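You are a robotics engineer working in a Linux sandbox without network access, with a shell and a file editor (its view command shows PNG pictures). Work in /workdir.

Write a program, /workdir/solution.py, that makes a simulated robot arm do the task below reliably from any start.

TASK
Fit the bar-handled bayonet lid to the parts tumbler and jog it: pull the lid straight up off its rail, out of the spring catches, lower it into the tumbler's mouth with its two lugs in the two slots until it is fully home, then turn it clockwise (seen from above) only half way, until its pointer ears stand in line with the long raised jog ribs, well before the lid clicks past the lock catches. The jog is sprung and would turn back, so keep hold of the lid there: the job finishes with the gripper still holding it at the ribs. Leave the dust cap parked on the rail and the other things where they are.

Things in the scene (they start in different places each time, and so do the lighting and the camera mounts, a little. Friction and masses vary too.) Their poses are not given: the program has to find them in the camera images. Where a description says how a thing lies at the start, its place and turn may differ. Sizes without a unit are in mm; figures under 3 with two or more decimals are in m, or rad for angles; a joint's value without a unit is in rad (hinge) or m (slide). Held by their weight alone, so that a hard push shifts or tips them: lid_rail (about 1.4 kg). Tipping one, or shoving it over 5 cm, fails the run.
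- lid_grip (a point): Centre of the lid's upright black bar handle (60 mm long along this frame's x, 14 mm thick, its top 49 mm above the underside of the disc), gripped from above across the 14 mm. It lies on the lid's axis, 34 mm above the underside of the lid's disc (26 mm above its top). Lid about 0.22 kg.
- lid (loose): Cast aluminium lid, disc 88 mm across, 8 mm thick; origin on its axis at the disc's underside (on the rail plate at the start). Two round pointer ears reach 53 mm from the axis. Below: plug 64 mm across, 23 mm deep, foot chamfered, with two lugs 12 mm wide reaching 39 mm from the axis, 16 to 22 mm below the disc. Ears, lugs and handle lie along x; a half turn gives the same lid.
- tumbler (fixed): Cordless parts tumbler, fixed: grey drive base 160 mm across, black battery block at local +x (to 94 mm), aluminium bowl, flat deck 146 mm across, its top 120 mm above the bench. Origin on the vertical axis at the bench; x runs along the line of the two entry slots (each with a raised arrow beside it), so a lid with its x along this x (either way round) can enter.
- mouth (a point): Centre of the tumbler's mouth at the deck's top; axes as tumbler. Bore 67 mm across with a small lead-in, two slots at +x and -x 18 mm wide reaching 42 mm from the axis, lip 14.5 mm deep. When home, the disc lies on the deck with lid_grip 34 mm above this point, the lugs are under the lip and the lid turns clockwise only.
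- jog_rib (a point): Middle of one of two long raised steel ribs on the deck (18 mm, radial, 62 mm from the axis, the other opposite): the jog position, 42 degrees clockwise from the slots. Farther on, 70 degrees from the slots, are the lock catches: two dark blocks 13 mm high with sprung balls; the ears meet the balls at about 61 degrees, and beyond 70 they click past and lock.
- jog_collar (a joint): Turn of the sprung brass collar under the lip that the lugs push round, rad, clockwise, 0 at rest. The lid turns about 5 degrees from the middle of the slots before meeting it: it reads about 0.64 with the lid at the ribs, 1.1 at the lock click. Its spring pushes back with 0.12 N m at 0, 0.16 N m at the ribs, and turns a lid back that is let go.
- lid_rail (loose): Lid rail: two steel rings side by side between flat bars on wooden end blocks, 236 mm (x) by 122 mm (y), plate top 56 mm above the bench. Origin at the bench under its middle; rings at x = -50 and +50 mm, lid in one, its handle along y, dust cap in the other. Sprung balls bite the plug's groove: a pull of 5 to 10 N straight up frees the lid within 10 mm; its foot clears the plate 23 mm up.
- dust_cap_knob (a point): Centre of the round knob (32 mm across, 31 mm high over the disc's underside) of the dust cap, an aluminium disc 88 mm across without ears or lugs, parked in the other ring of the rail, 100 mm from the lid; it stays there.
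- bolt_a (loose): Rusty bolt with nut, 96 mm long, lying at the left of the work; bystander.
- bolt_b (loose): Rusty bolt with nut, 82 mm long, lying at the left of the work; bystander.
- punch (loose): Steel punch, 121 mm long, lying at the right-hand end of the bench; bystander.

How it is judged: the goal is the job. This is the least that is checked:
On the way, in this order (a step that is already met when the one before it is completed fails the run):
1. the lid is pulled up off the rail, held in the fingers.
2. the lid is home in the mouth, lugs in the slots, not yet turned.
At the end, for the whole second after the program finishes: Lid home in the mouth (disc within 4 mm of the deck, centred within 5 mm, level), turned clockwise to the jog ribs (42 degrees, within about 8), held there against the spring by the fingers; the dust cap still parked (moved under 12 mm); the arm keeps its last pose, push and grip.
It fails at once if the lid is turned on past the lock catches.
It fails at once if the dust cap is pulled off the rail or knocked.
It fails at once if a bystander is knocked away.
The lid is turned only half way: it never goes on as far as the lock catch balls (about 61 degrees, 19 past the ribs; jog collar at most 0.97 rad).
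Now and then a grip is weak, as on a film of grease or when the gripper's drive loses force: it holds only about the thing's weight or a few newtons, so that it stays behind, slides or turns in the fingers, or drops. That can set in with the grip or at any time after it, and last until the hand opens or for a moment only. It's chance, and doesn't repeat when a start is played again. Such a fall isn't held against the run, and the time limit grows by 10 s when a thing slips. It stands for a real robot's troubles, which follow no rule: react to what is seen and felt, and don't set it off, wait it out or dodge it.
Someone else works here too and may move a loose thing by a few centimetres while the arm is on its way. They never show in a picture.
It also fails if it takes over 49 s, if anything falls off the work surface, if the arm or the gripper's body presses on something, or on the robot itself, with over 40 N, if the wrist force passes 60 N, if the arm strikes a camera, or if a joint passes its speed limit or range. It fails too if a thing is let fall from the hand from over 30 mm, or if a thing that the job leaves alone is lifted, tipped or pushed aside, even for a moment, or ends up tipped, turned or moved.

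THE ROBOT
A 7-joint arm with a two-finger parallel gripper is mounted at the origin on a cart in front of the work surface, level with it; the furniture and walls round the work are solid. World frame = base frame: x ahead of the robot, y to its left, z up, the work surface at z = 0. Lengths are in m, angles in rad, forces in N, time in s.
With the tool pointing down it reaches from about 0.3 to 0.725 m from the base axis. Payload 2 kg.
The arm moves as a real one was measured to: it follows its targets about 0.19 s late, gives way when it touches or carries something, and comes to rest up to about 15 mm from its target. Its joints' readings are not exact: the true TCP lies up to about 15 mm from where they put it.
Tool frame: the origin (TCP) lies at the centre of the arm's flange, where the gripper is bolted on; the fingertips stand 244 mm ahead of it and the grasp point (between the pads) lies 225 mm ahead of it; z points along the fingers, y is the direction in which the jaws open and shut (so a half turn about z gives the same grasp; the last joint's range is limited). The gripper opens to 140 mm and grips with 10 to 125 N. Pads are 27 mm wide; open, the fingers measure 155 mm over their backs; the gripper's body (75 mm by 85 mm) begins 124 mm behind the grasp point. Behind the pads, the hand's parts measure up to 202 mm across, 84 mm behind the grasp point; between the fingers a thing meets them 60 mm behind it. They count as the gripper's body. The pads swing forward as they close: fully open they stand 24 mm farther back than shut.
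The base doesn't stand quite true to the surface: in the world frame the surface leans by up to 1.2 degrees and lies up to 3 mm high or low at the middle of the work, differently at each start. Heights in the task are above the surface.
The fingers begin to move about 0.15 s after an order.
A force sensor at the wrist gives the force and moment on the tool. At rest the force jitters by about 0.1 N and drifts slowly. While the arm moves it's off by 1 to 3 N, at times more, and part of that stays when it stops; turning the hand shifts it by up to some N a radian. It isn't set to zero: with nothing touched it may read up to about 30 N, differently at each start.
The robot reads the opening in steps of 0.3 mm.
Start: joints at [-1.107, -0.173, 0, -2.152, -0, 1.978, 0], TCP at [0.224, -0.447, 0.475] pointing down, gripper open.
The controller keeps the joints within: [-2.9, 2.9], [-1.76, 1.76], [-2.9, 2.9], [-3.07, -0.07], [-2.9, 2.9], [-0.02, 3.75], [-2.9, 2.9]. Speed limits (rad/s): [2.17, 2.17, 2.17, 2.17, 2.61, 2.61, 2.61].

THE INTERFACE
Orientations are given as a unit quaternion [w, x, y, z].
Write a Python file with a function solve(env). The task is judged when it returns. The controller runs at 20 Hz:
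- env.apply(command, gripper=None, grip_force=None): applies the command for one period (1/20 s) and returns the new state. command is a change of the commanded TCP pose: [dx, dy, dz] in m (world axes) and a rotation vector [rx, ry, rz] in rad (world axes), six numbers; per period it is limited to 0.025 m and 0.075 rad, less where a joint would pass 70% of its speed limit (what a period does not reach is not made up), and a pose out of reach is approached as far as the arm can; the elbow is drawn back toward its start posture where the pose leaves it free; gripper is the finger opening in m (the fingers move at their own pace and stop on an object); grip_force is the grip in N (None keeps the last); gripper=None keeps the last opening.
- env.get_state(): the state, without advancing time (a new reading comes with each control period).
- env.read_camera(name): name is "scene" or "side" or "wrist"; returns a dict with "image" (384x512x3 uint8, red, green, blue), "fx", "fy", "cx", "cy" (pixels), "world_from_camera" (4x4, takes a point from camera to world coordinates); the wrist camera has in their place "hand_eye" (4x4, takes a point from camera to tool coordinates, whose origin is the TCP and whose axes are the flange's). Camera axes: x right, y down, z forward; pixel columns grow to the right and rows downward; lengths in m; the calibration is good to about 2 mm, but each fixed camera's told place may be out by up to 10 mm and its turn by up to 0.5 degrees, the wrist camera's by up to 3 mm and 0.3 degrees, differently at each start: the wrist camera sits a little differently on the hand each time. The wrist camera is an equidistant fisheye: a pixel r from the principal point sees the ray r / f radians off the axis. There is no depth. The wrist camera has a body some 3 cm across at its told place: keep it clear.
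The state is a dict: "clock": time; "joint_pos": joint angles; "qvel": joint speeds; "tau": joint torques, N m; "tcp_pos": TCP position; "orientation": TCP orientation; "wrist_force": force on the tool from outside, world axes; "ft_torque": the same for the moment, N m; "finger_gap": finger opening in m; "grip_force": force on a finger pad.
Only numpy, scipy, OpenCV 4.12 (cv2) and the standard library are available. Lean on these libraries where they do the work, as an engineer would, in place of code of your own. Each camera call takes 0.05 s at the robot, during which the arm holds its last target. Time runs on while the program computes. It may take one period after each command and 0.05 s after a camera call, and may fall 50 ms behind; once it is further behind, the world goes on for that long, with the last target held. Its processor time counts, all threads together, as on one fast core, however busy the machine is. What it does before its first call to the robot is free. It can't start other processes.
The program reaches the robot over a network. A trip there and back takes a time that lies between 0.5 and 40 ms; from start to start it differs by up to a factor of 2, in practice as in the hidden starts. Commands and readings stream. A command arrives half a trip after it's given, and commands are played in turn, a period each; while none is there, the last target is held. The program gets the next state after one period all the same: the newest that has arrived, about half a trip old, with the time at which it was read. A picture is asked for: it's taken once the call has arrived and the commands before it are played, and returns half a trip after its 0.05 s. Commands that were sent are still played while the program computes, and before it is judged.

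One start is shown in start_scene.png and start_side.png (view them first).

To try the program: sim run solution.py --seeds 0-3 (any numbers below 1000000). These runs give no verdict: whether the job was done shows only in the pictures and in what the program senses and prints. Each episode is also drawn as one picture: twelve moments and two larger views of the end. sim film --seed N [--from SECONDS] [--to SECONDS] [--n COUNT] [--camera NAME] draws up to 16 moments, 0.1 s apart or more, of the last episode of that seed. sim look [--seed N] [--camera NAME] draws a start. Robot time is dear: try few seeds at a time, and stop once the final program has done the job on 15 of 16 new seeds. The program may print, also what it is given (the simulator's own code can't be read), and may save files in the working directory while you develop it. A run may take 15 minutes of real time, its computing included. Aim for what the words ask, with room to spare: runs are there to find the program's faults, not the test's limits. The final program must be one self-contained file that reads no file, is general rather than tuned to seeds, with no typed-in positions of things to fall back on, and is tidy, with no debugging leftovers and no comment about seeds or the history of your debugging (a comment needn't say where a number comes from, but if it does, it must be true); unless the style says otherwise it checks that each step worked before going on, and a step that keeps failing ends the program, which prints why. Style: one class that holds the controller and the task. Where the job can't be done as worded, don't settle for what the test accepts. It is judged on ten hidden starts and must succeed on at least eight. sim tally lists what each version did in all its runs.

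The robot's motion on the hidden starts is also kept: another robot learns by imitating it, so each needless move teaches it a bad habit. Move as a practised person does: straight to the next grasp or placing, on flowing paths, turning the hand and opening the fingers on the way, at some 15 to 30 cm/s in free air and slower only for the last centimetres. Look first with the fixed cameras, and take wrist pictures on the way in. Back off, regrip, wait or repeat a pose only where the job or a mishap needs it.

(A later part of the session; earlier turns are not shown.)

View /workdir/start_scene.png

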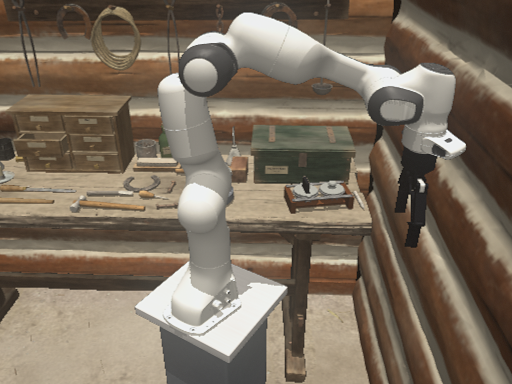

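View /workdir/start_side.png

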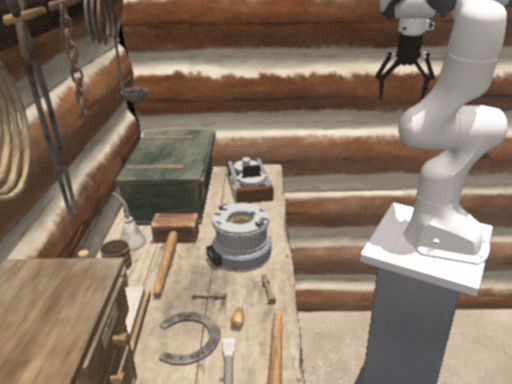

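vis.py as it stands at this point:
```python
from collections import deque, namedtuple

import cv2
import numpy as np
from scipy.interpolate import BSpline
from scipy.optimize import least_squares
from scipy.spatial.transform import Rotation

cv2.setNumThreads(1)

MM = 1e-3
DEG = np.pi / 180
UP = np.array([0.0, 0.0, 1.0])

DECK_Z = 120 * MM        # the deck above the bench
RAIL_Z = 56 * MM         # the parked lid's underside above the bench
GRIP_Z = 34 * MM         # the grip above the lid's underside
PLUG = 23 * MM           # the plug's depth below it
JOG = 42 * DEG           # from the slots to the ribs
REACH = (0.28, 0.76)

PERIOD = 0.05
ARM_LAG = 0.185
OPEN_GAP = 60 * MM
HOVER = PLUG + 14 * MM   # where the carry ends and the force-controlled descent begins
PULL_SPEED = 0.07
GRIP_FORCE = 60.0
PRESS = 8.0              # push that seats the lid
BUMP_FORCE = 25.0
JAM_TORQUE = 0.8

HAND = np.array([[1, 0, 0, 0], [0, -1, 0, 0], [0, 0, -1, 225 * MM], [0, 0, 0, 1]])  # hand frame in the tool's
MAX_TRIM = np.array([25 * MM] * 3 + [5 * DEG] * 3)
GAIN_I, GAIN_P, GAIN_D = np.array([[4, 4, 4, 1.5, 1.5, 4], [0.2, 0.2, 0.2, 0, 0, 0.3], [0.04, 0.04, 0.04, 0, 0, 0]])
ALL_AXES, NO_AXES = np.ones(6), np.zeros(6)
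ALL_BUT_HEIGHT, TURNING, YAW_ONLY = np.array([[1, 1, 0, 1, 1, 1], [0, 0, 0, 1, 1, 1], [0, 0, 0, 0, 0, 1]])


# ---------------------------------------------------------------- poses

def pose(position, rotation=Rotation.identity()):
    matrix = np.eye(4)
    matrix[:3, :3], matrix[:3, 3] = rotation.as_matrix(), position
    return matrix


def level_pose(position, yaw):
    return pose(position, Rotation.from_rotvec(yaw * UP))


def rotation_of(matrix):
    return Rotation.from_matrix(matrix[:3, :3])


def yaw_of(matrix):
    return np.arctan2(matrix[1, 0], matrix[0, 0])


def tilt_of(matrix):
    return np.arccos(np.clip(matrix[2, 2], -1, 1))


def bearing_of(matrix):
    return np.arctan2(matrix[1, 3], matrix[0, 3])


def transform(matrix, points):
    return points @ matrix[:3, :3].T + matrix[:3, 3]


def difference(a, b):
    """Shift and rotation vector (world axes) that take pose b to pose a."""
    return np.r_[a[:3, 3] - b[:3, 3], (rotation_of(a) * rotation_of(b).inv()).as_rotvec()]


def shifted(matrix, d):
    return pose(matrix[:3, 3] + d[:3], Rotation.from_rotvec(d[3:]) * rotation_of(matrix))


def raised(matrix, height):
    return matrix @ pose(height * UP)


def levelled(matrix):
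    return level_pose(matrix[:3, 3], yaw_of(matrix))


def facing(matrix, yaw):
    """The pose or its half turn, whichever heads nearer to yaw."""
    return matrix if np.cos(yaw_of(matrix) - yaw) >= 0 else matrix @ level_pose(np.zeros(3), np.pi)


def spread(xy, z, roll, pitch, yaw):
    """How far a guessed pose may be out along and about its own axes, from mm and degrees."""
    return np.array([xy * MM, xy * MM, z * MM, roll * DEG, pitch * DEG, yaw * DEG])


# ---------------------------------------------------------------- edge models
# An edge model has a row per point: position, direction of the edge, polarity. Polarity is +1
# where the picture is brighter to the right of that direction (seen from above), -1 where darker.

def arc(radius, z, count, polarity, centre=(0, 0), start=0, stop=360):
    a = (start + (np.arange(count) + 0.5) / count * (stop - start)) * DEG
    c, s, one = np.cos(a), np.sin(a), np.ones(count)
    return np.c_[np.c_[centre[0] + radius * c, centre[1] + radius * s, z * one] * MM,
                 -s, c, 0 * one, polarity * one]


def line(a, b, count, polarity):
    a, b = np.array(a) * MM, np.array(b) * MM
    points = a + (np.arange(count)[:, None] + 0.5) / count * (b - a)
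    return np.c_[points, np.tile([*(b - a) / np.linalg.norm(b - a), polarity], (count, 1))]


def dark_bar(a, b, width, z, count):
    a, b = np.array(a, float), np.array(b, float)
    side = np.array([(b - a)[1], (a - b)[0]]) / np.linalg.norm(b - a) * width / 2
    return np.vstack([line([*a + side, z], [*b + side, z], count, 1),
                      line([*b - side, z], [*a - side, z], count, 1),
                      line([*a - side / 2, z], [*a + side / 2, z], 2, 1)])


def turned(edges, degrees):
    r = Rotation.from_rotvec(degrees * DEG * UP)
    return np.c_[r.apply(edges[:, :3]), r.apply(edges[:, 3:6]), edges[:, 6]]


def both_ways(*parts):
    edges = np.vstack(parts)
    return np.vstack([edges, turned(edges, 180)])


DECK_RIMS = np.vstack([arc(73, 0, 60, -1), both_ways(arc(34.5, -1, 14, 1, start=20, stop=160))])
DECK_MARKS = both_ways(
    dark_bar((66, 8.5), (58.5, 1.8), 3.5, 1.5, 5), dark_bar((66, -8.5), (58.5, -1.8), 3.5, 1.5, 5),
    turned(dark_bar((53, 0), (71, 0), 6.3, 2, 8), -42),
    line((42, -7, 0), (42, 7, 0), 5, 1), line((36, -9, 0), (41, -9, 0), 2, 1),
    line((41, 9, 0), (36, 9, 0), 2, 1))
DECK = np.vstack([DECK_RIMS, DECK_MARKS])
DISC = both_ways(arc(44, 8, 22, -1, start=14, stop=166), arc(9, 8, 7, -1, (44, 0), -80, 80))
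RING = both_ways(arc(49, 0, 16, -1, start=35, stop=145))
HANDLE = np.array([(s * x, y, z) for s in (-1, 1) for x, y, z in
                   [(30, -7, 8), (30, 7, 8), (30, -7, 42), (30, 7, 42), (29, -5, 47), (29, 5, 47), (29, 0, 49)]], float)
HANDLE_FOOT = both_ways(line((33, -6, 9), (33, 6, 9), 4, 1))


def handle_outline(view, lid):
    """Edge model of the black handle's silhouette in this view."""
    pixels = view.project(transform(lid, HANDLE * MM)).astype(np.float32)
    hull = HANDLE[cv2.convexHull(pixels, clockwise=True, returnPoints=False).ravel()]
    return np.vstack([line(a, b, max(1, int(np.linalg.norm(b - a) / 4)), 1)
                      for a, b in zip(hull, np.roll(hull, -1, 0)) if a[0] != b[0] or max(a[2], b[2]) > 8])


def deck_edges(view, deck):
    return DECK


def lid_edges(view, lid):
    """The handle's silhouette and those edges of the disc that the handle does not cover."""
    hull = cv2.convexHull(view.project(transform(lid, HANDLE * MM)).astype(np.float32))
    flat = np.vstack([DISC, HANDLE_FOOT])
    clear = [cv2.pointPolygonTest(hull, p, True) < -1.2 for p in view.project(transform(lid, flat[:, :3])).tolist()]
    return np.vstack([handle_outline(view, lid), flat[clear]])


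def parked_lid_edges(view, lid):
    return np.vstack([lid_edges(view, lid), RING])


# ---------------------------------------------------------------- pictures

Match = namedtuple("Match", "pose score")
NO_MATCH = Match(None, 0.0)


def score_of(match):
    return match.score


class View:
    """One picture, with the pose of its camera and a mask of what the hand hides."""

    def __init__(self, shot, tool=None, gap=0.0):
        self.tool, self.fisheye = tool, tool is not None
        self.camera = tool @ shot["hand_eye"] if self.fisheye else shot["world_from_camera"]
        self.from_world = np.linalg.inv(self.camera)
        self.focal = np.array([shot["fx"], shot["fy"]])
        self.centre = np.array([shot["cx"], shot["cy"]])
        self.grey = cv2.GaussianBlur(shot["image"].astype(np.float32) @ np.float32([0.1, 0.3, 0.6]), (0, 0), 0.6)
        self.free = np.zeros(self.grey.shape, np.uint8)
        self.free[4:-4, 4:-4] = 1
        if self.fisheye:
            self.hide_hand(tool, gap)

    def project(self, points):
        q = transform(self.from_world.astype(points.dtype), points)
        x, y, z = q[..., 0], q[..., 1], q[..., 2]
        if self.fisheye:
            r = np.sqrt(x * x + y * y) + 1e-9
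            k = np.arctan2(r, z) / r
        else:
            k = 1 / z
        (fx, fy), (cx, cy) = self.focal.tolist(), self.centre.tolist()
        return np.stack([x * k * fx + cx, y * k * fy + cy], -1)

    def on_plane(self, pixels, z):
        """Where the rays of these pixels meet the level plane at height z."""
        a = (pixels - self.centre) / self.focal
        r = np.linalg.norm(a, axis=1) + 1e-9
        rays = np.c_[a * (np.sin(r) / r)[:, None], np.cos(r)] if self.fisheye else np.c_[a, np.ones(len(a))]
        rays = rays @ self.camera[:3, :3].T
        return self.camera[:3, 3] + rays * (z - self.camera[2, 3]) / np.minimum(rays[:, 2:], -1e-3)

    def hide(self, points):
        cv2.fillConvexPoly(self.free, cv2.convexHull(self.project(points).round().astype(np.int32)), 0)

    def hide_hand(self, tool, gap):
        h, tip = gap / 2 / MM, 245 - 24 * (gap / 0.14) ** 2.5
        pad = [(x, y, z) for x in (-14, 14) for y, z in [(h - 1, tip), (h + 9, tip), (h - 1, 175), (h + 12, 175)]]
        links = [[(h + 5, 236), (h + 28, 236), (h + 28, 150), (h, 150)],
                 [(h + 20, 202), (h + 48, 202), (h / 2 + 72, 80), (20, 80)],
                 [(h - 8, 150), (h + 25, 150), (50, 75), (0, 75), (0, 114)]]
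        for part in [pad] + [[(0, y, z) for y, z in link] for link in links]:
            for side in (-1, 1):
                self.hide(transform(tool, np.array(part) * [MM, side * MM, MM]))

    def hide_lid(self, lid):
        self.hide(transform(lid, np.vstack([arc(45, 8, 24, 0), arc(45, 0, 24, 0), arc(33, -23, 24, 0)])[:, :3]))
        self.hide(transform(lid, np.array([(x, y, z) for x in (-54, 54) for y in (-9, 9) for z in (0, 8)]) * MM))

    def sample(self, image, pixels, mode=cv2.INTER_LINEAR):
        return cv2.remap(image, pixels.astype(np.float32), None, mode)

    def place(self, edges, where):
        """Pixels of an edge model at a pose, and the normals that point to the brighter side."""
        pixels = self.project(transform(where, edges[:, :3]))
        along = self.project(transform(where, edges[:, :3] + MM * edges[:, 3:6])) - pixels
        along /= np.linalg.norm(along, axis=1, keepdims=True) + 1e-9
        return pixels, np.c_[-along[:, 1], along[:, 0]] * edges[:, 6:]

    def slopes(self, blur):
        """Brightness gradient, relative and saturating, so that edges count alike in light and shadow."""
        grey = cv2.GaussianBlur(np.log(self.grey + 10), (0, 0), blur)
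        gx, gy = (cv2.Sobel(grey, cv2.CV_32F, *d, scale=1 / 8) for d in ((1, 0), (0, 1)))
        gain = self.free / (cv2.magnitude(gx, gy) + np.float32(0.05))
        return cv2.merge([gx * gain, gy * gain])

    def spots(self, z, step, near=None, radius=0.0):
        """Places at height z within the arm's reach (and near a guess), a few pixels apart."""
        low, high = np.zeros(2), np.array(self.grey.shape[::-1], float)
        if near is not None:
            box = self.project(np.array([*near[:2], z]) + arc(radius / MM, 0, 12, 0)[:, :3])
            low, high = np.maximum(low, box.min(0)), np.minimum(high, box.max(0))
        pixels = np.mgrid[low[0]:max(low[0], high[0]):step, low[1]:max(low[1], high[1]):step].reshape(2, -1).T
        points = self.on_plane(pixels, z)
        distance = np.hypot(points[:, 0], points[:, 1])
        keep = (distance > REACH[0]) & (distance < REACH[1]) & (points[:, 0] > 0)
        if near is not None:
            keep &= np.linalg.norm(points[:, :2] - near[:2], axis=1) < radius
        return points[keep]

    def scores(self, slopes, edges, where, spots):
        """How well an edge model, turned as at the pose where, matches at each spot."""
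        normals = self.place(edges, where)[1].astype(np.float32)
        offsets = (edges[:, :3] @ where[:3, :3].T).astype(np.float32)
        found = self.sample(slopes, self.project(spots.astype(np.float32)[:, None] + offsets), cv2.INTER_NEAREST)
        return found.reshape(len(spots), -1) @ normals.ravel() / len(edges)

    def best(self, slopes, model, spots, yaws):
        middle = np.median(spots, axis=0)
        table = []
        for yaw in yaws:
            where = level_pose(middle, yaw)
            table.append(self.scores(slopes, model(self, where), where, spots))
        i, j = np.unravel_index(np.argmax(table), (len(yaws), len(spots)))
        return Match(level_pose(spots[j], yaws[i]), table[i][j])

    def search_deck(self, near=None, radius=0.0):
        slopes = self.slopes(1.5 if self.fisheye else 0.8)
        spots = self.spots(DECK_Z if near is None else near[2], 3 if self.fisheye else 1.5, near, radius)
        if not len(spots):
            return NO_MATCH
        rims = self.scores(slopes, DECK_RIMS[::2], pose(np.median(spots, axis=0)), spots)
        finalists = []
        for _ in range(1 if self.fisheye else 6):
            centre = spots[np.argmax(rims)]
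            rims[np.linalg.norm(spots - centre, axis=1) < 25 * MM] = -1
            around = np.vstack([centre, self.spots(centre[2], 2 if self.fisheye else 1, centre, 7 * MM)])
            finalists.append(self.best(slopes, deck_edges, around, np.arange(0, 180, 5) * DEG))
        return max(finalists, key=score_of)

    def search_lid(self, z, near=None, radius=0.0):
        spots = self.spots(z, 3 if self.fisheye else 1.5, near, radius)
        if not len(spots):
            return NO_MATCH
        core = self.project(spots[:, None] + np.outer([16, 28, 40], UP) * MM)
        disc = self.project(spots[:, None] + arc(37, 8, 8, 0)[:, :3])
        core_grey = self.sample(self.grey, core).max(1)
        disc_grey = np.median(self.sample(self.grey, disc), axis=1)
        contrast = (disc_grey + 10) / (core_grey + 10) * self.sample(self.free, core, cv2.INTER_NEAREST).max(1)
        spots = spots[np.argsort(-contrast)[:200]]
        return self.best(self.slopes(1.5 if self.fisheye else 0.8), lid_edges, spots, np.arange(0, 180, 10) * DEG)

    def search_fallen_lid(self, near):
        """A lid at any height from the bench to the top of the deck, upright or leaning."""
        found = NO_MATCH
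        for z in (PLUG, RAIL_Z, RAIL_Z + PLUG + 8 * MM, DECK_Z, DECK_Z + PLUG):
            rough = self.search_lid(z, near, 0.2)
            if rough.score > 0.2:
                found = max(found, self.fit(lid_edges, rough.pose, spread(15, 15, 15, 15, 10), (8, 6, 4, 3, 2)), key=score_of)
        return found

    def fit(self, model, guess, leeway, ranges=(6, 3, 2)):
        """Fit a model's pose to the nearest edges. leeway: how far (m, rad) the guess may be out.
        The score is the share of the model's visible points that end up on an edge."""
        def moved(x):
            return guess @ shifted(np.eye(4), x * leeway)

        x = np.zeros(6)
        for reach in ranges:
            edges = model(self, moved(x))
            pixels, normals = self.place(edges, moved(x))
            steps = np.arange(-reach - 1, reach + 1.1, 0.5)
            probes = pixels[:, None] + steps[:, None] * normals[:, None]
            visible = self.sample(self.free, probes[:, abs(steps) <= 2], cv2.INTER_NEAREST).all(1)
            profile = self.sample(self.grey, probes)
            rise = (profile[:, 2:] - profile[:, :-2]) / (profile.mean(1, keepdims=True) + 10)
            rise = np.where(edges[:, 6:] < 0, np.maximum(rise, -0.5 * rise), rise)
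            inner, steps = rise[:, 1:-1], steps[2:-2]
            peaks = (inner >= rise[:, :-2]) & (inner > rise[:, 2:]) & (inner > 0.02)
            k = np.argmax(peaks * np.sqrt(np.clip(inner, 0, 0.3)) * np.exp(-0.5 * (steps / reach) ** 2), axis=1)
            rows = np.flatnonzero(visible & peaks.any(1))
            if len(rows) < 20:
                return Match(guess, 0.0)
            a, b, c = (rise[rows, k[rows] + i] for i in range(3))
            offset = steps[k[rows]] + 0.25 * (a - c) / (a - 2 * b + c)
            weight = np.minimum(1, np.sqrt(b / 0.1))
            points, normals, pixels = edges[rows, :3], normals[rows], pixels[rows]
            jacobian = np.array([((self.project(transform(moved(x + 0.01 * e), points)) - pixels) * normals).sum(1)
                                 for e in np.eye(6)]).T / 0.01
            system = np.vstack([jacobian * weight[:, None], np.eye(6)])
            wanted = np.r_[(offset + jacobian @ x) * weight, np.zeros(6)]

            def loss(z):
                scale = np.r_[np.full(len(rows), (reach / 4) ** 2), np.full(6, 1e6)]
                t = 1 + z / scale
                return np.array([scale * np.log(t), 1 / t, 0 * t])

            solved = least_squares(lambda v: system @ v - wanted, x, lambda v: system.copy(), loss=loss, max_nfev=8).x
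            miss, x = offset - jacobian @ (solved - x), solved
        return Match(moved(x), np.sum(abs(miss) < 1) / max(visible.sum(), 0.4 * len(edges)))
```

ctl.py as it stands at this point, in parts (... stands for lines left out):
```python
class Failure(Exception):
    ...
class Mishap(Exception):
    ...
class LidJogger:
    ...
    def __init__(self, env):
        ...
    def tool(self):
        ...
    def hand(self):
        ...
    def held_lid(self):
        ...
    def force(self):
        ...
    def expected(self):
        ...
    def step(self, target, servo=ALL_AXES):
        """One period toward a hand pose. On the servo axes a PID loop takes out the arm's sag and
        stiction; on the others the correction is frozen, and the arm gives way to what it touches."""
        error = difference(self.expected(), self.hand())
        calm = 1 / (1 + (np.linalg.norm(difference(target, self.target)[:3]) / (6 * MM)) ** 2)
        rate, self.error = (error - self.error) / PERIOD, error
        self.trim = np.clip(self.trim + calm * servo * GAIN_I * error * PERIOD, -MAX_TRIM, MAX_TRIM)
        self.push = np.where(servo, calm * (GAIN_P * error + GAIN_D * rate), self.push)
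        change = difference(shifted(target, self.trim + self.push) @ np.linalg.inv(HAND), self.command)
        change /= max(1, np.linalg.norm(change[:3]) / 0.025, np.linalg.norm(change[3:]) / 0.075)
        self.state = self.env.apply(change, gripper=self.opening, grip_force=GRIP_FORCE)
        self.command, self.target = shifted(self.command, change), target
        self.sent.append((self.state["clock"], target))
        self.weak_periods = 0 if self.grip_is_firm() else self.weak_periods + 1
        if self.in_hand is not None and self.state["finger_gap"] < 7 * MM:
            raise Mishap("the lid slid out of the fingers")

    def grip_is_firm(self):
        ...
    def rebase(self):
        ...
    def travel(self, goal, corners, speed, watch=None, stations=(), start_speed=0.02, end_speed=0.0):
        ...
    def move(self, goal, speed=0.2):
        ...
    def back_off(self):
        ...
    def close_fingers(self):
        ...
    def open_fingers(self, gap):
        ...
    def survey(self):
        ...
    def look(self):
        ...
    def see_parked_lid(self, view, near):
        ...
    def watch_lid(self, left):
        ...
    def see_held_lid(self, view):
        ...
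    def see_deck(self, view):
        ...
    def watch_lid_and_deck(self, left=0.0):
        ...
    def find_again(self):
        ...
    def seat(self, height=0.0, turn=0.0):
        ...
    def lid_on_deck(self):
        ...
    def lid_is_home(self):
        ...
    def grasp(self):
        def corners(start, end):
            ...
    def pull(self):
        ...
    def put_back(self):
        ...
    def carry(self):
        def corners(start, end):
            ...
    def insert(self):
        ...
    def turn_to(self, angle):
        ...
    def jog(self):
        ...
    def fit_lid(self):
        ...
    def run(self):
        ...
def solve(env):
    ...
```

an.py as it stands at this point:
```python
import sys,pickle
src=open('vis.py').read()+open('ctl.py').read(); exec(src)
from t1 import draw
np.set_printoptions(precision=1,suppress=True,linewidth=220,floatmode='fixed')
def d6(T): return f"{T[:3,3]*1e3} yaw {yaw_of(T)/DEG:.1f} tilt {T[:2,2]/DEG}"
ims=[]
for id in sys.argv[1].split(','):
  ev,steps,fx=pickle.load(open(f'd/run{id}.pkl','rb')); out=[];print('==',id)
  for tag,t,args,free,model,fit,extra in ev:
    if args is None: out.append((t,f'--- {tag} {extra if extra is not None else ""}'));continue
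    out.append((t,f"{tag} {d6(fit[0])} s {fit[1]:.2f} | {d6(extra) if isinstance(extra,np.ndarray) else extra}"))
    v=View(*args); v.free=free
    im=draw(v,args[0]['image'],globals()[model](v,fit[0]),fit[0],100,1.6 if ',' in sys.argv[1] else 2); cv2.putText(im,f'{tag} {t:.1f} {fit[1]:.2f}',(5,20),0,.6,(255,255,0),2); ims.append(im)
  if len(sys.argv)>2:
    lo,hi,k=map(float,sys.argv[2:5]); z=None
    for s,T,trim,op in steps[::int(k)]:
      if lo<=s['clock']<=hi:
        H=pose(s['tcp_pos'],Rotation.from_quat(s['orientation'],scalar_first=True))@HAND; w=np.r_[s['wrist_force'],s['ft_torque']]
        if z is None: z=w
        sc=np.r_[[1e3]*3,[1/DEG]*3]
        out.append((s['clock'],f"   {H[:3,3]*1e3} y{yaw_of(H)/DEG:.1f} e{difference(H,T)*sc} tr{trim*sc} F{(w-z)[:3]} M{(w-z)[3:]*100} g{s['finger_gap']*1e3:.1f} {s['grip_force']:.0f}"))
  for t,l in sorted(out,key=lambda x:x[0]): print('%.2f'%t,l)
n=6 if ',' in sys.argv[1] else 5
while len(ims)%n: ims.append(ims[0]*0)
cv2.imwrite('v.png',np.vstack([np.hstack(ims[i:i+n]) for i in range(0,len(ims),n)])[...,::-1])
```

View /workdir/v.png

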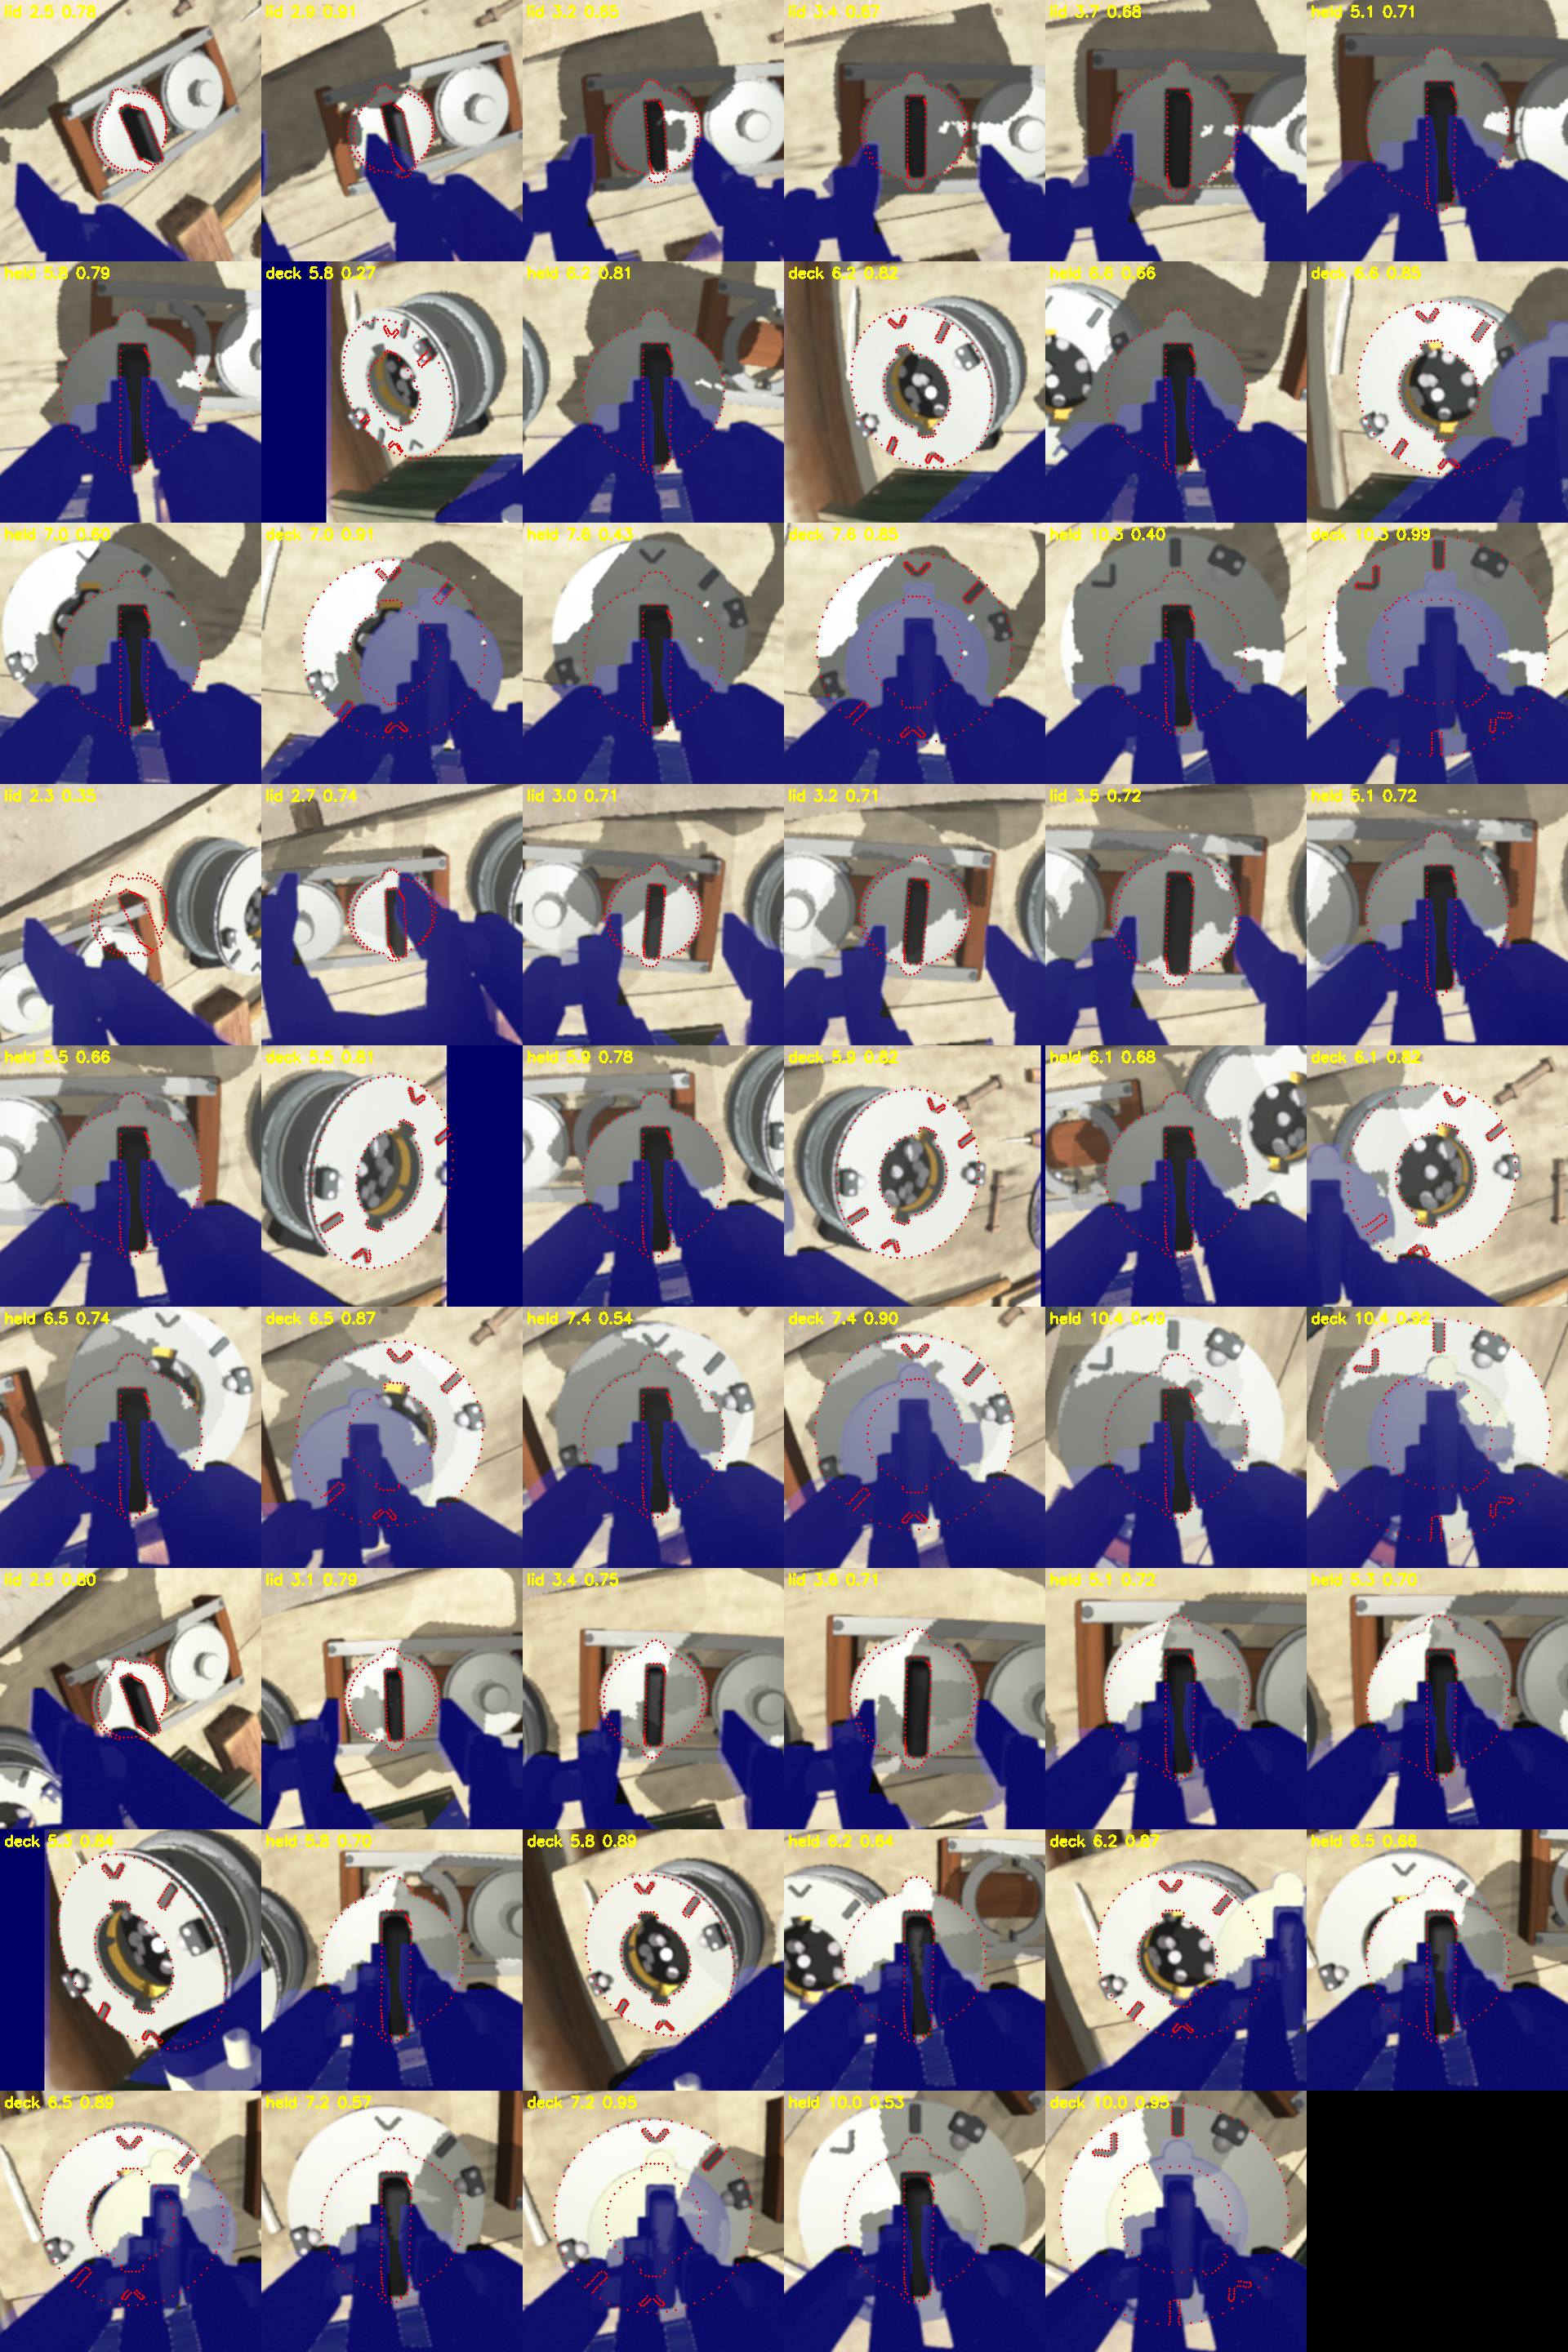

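```bash
cd /workdir; cat > cal.py <<'E'
import sys,pickle,glob
src=open('vis.py').read().replace("        return Match(moved(x), np.sum","        self.dbg=(rows,miss,edges)\n        return Match(moved(x), np.sum")
exec(src)
np.set_printoptions(precision=2,suppress=True,linewidth=220)
res=[[] for _ in DECK]; half=[]; lres={}
for f in glob.glob('d/run*.pkl'):
  ev,steps,fx=pickle.load(open(f,'rb'))
  for tag,t,args,free,model,fit,extra in ev:
    if tag=='deck' and fit[1]>.75:
        v=View(*args); v.free=free.copy()
        d=np.linalg.norm((args[1]-fit[0])[:2,3])
        m=v.fit(deck_edges,fit[0],spread(6,8,1,1,3),(3,2))
        if .05<d<.17:
            rows,miss,_=v.dbg; sc=np.linalg.norm((v.camera-fit[0])[:3,3])/297*1e3
            for r,x in zip(rows,miss): res[r].append(x*sc)
    if tag=='held' and fit[1]>.68:
        v=View(*args); m=v.fit(lid_edges,fit[0],spread(2,3,.2,.4,.3),(3,2)); rows,miss,e=v.dbg
        for r,x in zip(rows,miss): lres.setdefault(tuple((e[r,:3]*1e3).round().astype(int).tolist()),[]).append(x*.8)
med=np.array([np.median(r) if len(r)>2 else np.nan for r in res])
print('rim (+ = towards bright side)',med[:60],np.nanmean(med[:60])); print('bore',med[60:88])
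n=len(DECK_MARKS)//2
for e,a,b in zip(DECK_MARKS[:n],med[88:88+n],med[88+n:]): print(e[:3]*1e3,e[3:5],'%.2f %.2f'%(a,b))
for k,r in sorted(lres.items()):
    if len(r)>12: print(k,len(r),'%.2f'%np.median(r),end=' | ')
E
python3 cal.py
```

```text
rim (+ = towards bright side) [ 0.02  0.07  0.04 -0.13 -0.09 -0.23 -0.31 -0.23 -0.14  0.01  0.01 -0.07 -0.    0.06  0.02  0.13  0.06 -0.85 -1.08  0.53  0.24  0.16  0.17 -0.05  0.18  0.37  0.15  0.08 -0.   -0.03 -0.15 -0.13 -0.09 -0.25  0.29  0.13
  0.28  0.12  0.05  0.05  0.04  0.27  0.17  0.23 -0.08  0.07 -0.06 -0.35 -1.13 -0.6   0.09  0.04 -0.67  0.44  0.34 -0.31 -0.5  -0.38  0.21  0.12] -0.04538542128050914
bore [ 0.13  0.38  0.29  0.58  0.46  0.57 -0.2   0.49  0.5   0.54  0.51  0.49  0.29  0.41 -0.51 -0.09  0.08 -0.29 -0.   -0.34 -0.28 -0.44 -0.07 -0.55 -0.87 -0.33 -0.69 -0.94]
[64.08  9.14  1.5 ] [-0.75 -0.67] -0.45 0.25
[62.58  7.8   1.5 ] [-0.75 -0.67] -0.41 0.19
[61.08  6.46  1.5 ] [-0.75 -0.67] -0.59 0.14
[59.58  5.12  1.5 ] [-0.75 -0.67] -0.65 0.20
[58.08  3.78  1.5 ] [-0.75 -0.67] -0.60 0.21
[60.42  1.16  1.5 ] [0.75 0.67] 1.00 0.49
[61.92  2.5   1.5 ] [0.75 0.67] 0.89 0.46
[63.42  3.84  1.5 ] [0.75 0.67] 0.97 0.44
[64.92  5.18  1.5 ] [0.75 0.67] 0.88 0.40
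[66.42  6.52  1.5 ] [0.75 0.67] 0.79 0.13
[66.29  8.17  1.5 ] [-0.67  0.75] 0.85 0.64
[65.71  8.83  1.5 ] [-0.67  0.75] 0.55 1.03
[66.42 -6.52  1.5 ] [-0.75  0.67] -0.01 0.55
[64.92 -5.18  1.5 ] [-0.75  0.67] 0.15 0.86
[63.42 -3.84  1.5 ] [-0.75  0.67] 0.11 0.57
[61.92 -2.5   1.5 ] [-0.75  0.67] 0.26 0.88
[60.42 -1.16  1.5 ] [-0.75  0.67] 0.41 0.86
[58.08 -3.78  1.5 ] [ 0.75 -0.67] 0.33 -0.22
[59.58 -5.12  1.5 ] [ 0.75 -0.67] 0.67 -0.41
[61.08 -6.46  1.5 ] [ 0.75 -0.67] 0.80 -0.30
[62.58 -7.8   1.5 ] [ 0.75 -0.67] 0.61 -0.01
[64.08 -9.14  1.5 ] [ 0.75 -0.67] 0.27 0.00
[65.71 -8.83  1.5 ] [0.67 0.75] 0.81 0.53
[66.29 -8.17  1.5 ] [0.67 0.75] 0.75 0.63
[ 38.11 -38.56   2.  ] [ 0.74 -0.67] 0.33 -0.03
[ 39.79 -40.06   2.  ] [ 0.74 -0.67] 0.73 0.48
[ 41.46 -41.57   2.  ] [ 0.74 -0.67] 0.82 0.49
[ 43.13 -43.07   2.  ] [ 0.74 -0.67] 0.91 0.45
[ 44.8  -44.58   2.  ] [ 0.74 -0.67] 0.85 0.51
[ 46.48 -46.09   2.  ] [ 0.74 -0.67] 0.33 0.47
[ 48.15 -47.59   2.  ] [ 0.74 -0.67] 0.34 0.47
[ 49.82 -49.1    2.  ] [ 0.74 -0.67] 0.29 0.24
[ 54.04 -44.41   2.  ] [-0.74  0.67] -0.04 0.26
[ 52.36 -42.91   2.  ] [-0.74  0.67] 0.26 0.48
[ 50.69 -41.4    2.  ] [-0.74  0.67] 0.32 0.57
[ 49.02 -39.9    2.  ] [-0.74  0.67] 0.49 0.70
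[ 47.35 -38.39   2.  ] [-0.74  0.67] 0.54 0.80
[ 45.67 -36.89   2.  ] [-0.74  0.67] 0.35 0.89
[ 44.   -35.38   2.  ] [-0.74  0.67] 0.34 0.93
[ 42.33 -33.88   2.  ] [-0.74  0.67] -0.03 0.73
[ 39.91 -34.88   2.  ] [-0.67 -0.74] -0.07 0.70
[ 38.86 -36.05   2.  ] [-0.67 -0.74] -0.17 0.45
[42.  -5.6  0. ] [0. 1.] -0.72 -1.13
[42.  -2.8  0. ] [0. 1.] -0.50 -0.84
[42.  0.  0.] [0. 1.] -0.64 -0.91
[42.   2.8  0. ] [0. 1.] -0.49 -0.73
[42.   5.6  0. ] [0. 1.] -0.72 -1.03
[37.25 -9.    0.  ] [1. 0.] -0.28 -0.33
[39.75 -9.    0.  ] [1. 0.] 0.26 -0.05
[39.75  9.    0.  ] [-1.  0.] -0.02 0.08
[37.25  9.    0.  ] [-1.  0.] -0.49 -0.18
(-53, 0, 8) 20 0.30 | (-52, -3, 8) 20 0.26 | (-52, 3, 8) 19 0.29 | (-50, -6, 8) 20 0.34 | (-50, 6, 8) 20 0.41 | (-47, -8, 8) 20 0.66 | (-47, 8, 8) 19 0.30 | (-42, -13, 8) 20 -0.03 | (-42, 13, 8) 19 0.15 | (-40, -18, 8) 20 -0.04 | (-40, 18, 8) 20 -0.01 | (-38, -23, 8) 20 -0.02 | (-38, 23, 8) 19 -0.09 | (-35, -27, 8) 20 0.17 | (-35, 27, 8) 20 -0.17 | (-33, -4, 9) 20 0.00 | (-33, -1, 9) 20 0.04 | (-33, 2, 9) 20 0.04 | (-33, 5, 9) 20 0.10 | (-31, -31, 8) 20 0.04 | (-31, 31, 8) 20 -0.19 | (-30, 7, 14) 13 1.22 | (-30, 7, 19) 19 1.45 | (-30, 7, 23) 18 0.96 | (-30, 7, 27) 20 0.46 | (-30, 7, 31) 20 -0.00 | (-30, 7, 36) 20 -0.50 | (-30, 7, 40) 20 -0.86 | (-28, -7, 8) 18 1.45 | (-28, 7, 42) 20 -0.27 | (-27, -35, 8) 19 0.01 | (-27, 35, 8) 19 -0.07 | (-24, -7, 8) 13 1.61 | (-24, 7, 42) 20 0.56 | (-23, -38, 8) 20 0.02 | (-23, 38, 8) 18 -0.11 | (-20, -7, 8) 15 1.65 | (-18, -40, 8) 19 -0.06 | (-18, 40, 8) 18 -0.04 | (-16, -7, 8) 16 1.67 | (-13, -42, 8) 20 -0.11 | (-13, 42, 8) 15 -0.05 | (-8, -43, 8) 20 -0.26 | (-8, 43, 8) 18 -0.10 | (-3, -44, 8) 20 -0.07 | (-3, 44, 8) 19 -0.09 | (3, -44, 8) 19 -0.07 | (3, 44, 8) 19 -0.02 | (8, -43, 8) 20 -0.05 | (8, 43, 8) 18 0.01 | (13, -42, 8) 19 0.03 | (30, 6, 44) 17 -0.22 |
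```

```bash
cd /workdir; python3 - <<'E'
s=open('vis.py').read()
def rep(a,b):
    global s
    assert a in s,a
    s=s.replace(a,b)
rep("3.5, 1.5, 5), dark","4.2, 1.5, 5), dark");rep("3.5, 1.5, 5),","4.2, 1.5, 5),");rep("6.3, 2, 8","7, 2, 8")
rep("line((42, -7, 0), (42, 7, 0), 5, 1)","line((41.5, -7, 0), (41.5, 7, 0), 5, 1)")
rep("(30, -7, 8), (30, 7, 8)","(30, -8.3, 8), (30, 8.3, 8)")
rep("GRIP_Z = 34 * MM         # the grip above the lid's underside","GRIP_Z = 36 * MM         # the grip above the lid's underside, fingertips clear of the disc")
open('vis.py','w').write(s)
s=open('ctl.py').read()
rep('''        calm = 1 / (1 + (np.linalg.norm(difference(target, self.target)[:3]) / (6 * MM)) ** 2)
''','''        velocity = difference(target, self.expected())[:3] / (ARM_LAG + PERIOD)
        calm = 1 / (1 + np.linalg.norm(velocity / [0.07, 0.07, 0.15]) ** 4)
''')
rep('''        self.trim = np.clip(self.trim + calm * servo * GAIN_I * error * PERIOD, -MAX_TRIM, MAX_TRIM)
''','''        growth = calm * GAIN_I * error - (1 - calm) * FORGET * self.trim  # a trim holds only near where it was learnt
        self.trim = np.clip(self.trim + servo * growth * PERIOD, -MAX_TRIM, MAX_TRIM)
''')
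open('ctl.py','w').write(s)
E
sed -i 's/^ALL_AXES, NO_AXES/FORGET = 2.0\nALL_AXES, NO_AXES/' vis.py
cat > sm.py <<'E'
import sys,pickle
exec(open('vis.py').read()+open('ctl.py').read())
np.set_printoptions(precision=1,suppress=True,linewidth=220,floatmode='fixed')
ims=[]
for id in sys.argv[1:]:
  ev,steps,fx=pickle.load(open(f'd/run{id}.pkl','rb'))
  T={e[0]:e[1] for e in ev if e[2] is None}
  t=np.array([s[0]['clock'] for s in steps]); H=[pose(s[0]['tcp_pos'],Rotation.from_quat(s[0]['orientation'],scalar_first=True))@HAND for s in steps]
  E=np.array([difference(h,s[1]) for h,s in zip(H,steps)]); z=np.array([h[2,3] for h in H])
  weak=[round(s[0]['clock'],1) for s,p in zip(steps[1:],steps) if s[3]==0 and p[0]['grip_force']>45>=s[0]['grip_force']]
  if 'jog' not in T: print(id,'NO JOG',weak); continue
  ins=(t>T['insert'])&(t<=T['jog']); ent=ins&(z-z[-1]<26)&(z-z[-1]>17*MM)&(z-z[-1]<26*MM)
  F=np.array([s[0]['wrist_force'] for s in steps]); M=np.array([s[0]['ft_torque'][2] for s in steps]); j=t>T['jog']; i0=np.argmax(ins)
  dk=[e for e in ev if e[0]=='deck'][-1]; hl=[e for e in ev if e[0]=='held'][-1]; good=[e for e in ev if e[0]=='held' and e[5][1]>.62][-1]
  rel=facing(np.linalg.inv(dk[5][0])@H[-1]@good[6],-.7)
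  print(id,'t pull %.1f carry %.1f ins %.1f jog %.1f end %.1f'%(T['pull'],T['carry'],T['insert'],T['jog'],t[-1]),'| hover err %.1f entry err %.1f'%(np.linalg.norm(E[ins,:2],axis=1).max()*1e3,np.linalg.norm(E[ent,:2],axis=1).max()*1e3 if ent.any() else -1),
   'Fz at entry %.1f'%((F[ent,2]-F[i0,2]).max() if ent.any() else -1),'Mz %.2f'%(M[j]-M[i0]).max(),'final',rel[:3,3]*1e3,'%.1f'%(yaw_of(rel)/DEG),'inhand z %.0f'%(good[6][2,3]*1e3),'min lid s %.2f'%min([e[5][1] for e in ev if e[0]=='lid'][-2:]),'deck s %.2f'%min([e[5][1] for e in ev if e[0]=='deck'][-3:]),'slid',sum(e[0]=='SLID' for e in ev),'weak',weak)
  c=dk[2][0]['image'][110:290,180:360]; c=cv2.resize(c,(360,360),interpolation=cv2.INTER_CUBIC); cv2.putText(c,id,(5,20),0,.6,(255,255,0),2); ims.append(c)
while len(ims)%4: ims.append(ims[0]*0)
if ims: cv2.imwrite('v.png',np.vstack([np.hstack(ims[i:i+4]) for i in range(0,len(ims),4)])[...,::-1])
E
cat > go.sh <<'E'
cat vis.py ctl.py harness.py $2 > dev.py; sim run dev.py --seeds $1 | grep -v -e printed: -e drawn | sed 's/(forces smoothed.*limit)//' | tee out.txt; python3 sm.py $(grep -oP '(?<=id )\d+' out.txt)
E
python3 sm.py 19098 83406 14945 45033; bash go.sh 6-11
```

View /workdir/v.png

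```text
19098 t pull 4.3 carry 5.0 ins 6.9 jog 8.9 end 10.2 | hover err 7.7 entry err 3.5 Fz at entry -0.3 Mz 0.38 final [ 2.8 -1.3 -3.3] -41.6 inhand z -33 min lid s 0.67 deck s 0.84 slid 0 weak []
83406 t pull 4.4 carry 5.1 ins 7.2 jog 8.9 end 10.3 | hover err 2.6 entry err 2.0 Fz at entry 1.7 Mz 0.25 final [ 2.5 -1.1 -3.6] -41.8 inhand z -35 min lid s 0.67 deck s 0.85 slid 0 weak []
14945 t pull 4.3 carry 5.1 ins 6.8 jog 8.9 end 10.3 | hover err 8.3 entry err 3.7 Fz at entry 1.0 Mz 0.46 final [ 3.4 -0.2 -3.5] -41.6 inhand z -31 min lid s 0.71 deck s 0.87 slid 0 weak []
45033 t pull 4.4 carry 5.1 ins 6.8 jog 8.6 end 9.9 | hover err 2.9 entry err 2.9 Fz at entry 0.7 Mz 0.16 final [ 2.3 -1.8 -2.6] -41.6 inhand z -30 min lid s 0.71 deck s 0.89 slid 0 weak []
seed 6: ran (11.42 s, 0.19 s of it while the program computed)
  peaks : {'wrist_N': 10.14, 'joint_speed': 0.36}
    The lid is home and held 43 degrees from the slots.
    id 81902 end 10.1
seed 7: ran (13.59 s, 0.21 s of it while the program computed)
  peaks : {'wrist_N': 7.53, 'joint_speed': 0.35}
    The lid slipped during the pull.
    The lid is home and held 43 degrees from the slots.
    id 21238 end 12.2
seed 8: ran (11.33 s, 0.21 s of it while the program computed)
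  peaks : {'wrist_N': 6.65, 'joint_speed': 0.36}
    The lid is home and held 43 degrees from the slots.
    id 98088 end 10.0
seed 9: ran (13.48 s, 0.19 s of it while the program computed)
  peaks : {'wrist_N': 6.87, 'joint_speed': 0.36}
    The lid is home and held 43 degrees from the slots.
    id 84117 end 12.2
seed 10: ran (11.5 s, 0.25 s of it while the program computed)
  peaks : {'wrist_N': 9.87, 'joint_speed': 0.48}
    The lid is home and held 43 degrees from the slots.
    id 05032 end 10.1
seed 11: ran (12.23 s, 0.17 s of it while the program computed)
  peaks : {'wrist_N': 9.75, 'joint_speed': 0.35}
    The lid is home and held 43 degrees from the slots.
    id 63094 end 10.9
6 run
81902 t pull 4.2 carry 4.9 ins 6.7 jog 8.7 end 10.1 | hover err 4.5 entry err 0.6 Fz at entry -0.4 Mz 0.19 final [ 2.7 -1.9 -4.1] -41.9 inhand z -35 min lid s 0.84 deck s 0.89 slid 0 weak []
21238 t pull 6.4 carry 7.0 ins 9.0 jog 10.8 end 12.2 | hover err 3.7 entry err 1.9 Fz at entry 0.1 Mz 0.20 final [ 2.0 -1.6 -2.8] -42.1 inhand z -40 min lid s 0.78 deck s 0.80 slid 0 weak [4.7]
98088 t pull 4.2 carry 4.8 ins 7.0 jog 8.6 end 9.9 | hover err 2.6 entry err 1.8 Fz at entry 2.9 Mz 0.21 final [ 1.4 -0.5 -3.1] -41.9 inhand z -33 min lid s 0.81 deck s 0.89 slid 0 weak []
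84117 t pull 5.0 carry 5.8 ins 8.3 jog 10.7 end 12.1 | hover err 5.8 entry err 5.8 Fz at entry 8.7 Mz 0.31 final [ 2.9 -2.1 -3.2] -42.2 inhand z -33 min lid s 0.80 deck s 0.95 slid 0 weak []
05032 t pull 4.4 carry 5.1 ins 6.9 jog 8.7 end 10.1 | hover err 4.9 entry err 1.6 Fz at entry -0.3 Mz 0.14 final [ 3.1 -1.4 -2.8] -41.9 inhand z -33 min lid s 0.88 deck s 0.91 slid 0 weak []
63094 t pull 4.3 carry 5.0 ins 7.2 jog 9.5 end 10.8 | hover err 7.4 entry err 2.3 Fz at entry 0.8 Mz 0.25 final [ 2.8 -1.5 -2.1] -41.8 inhand z -35 min lid s 0.82 deck s 0.90 slid 0 weak []
```

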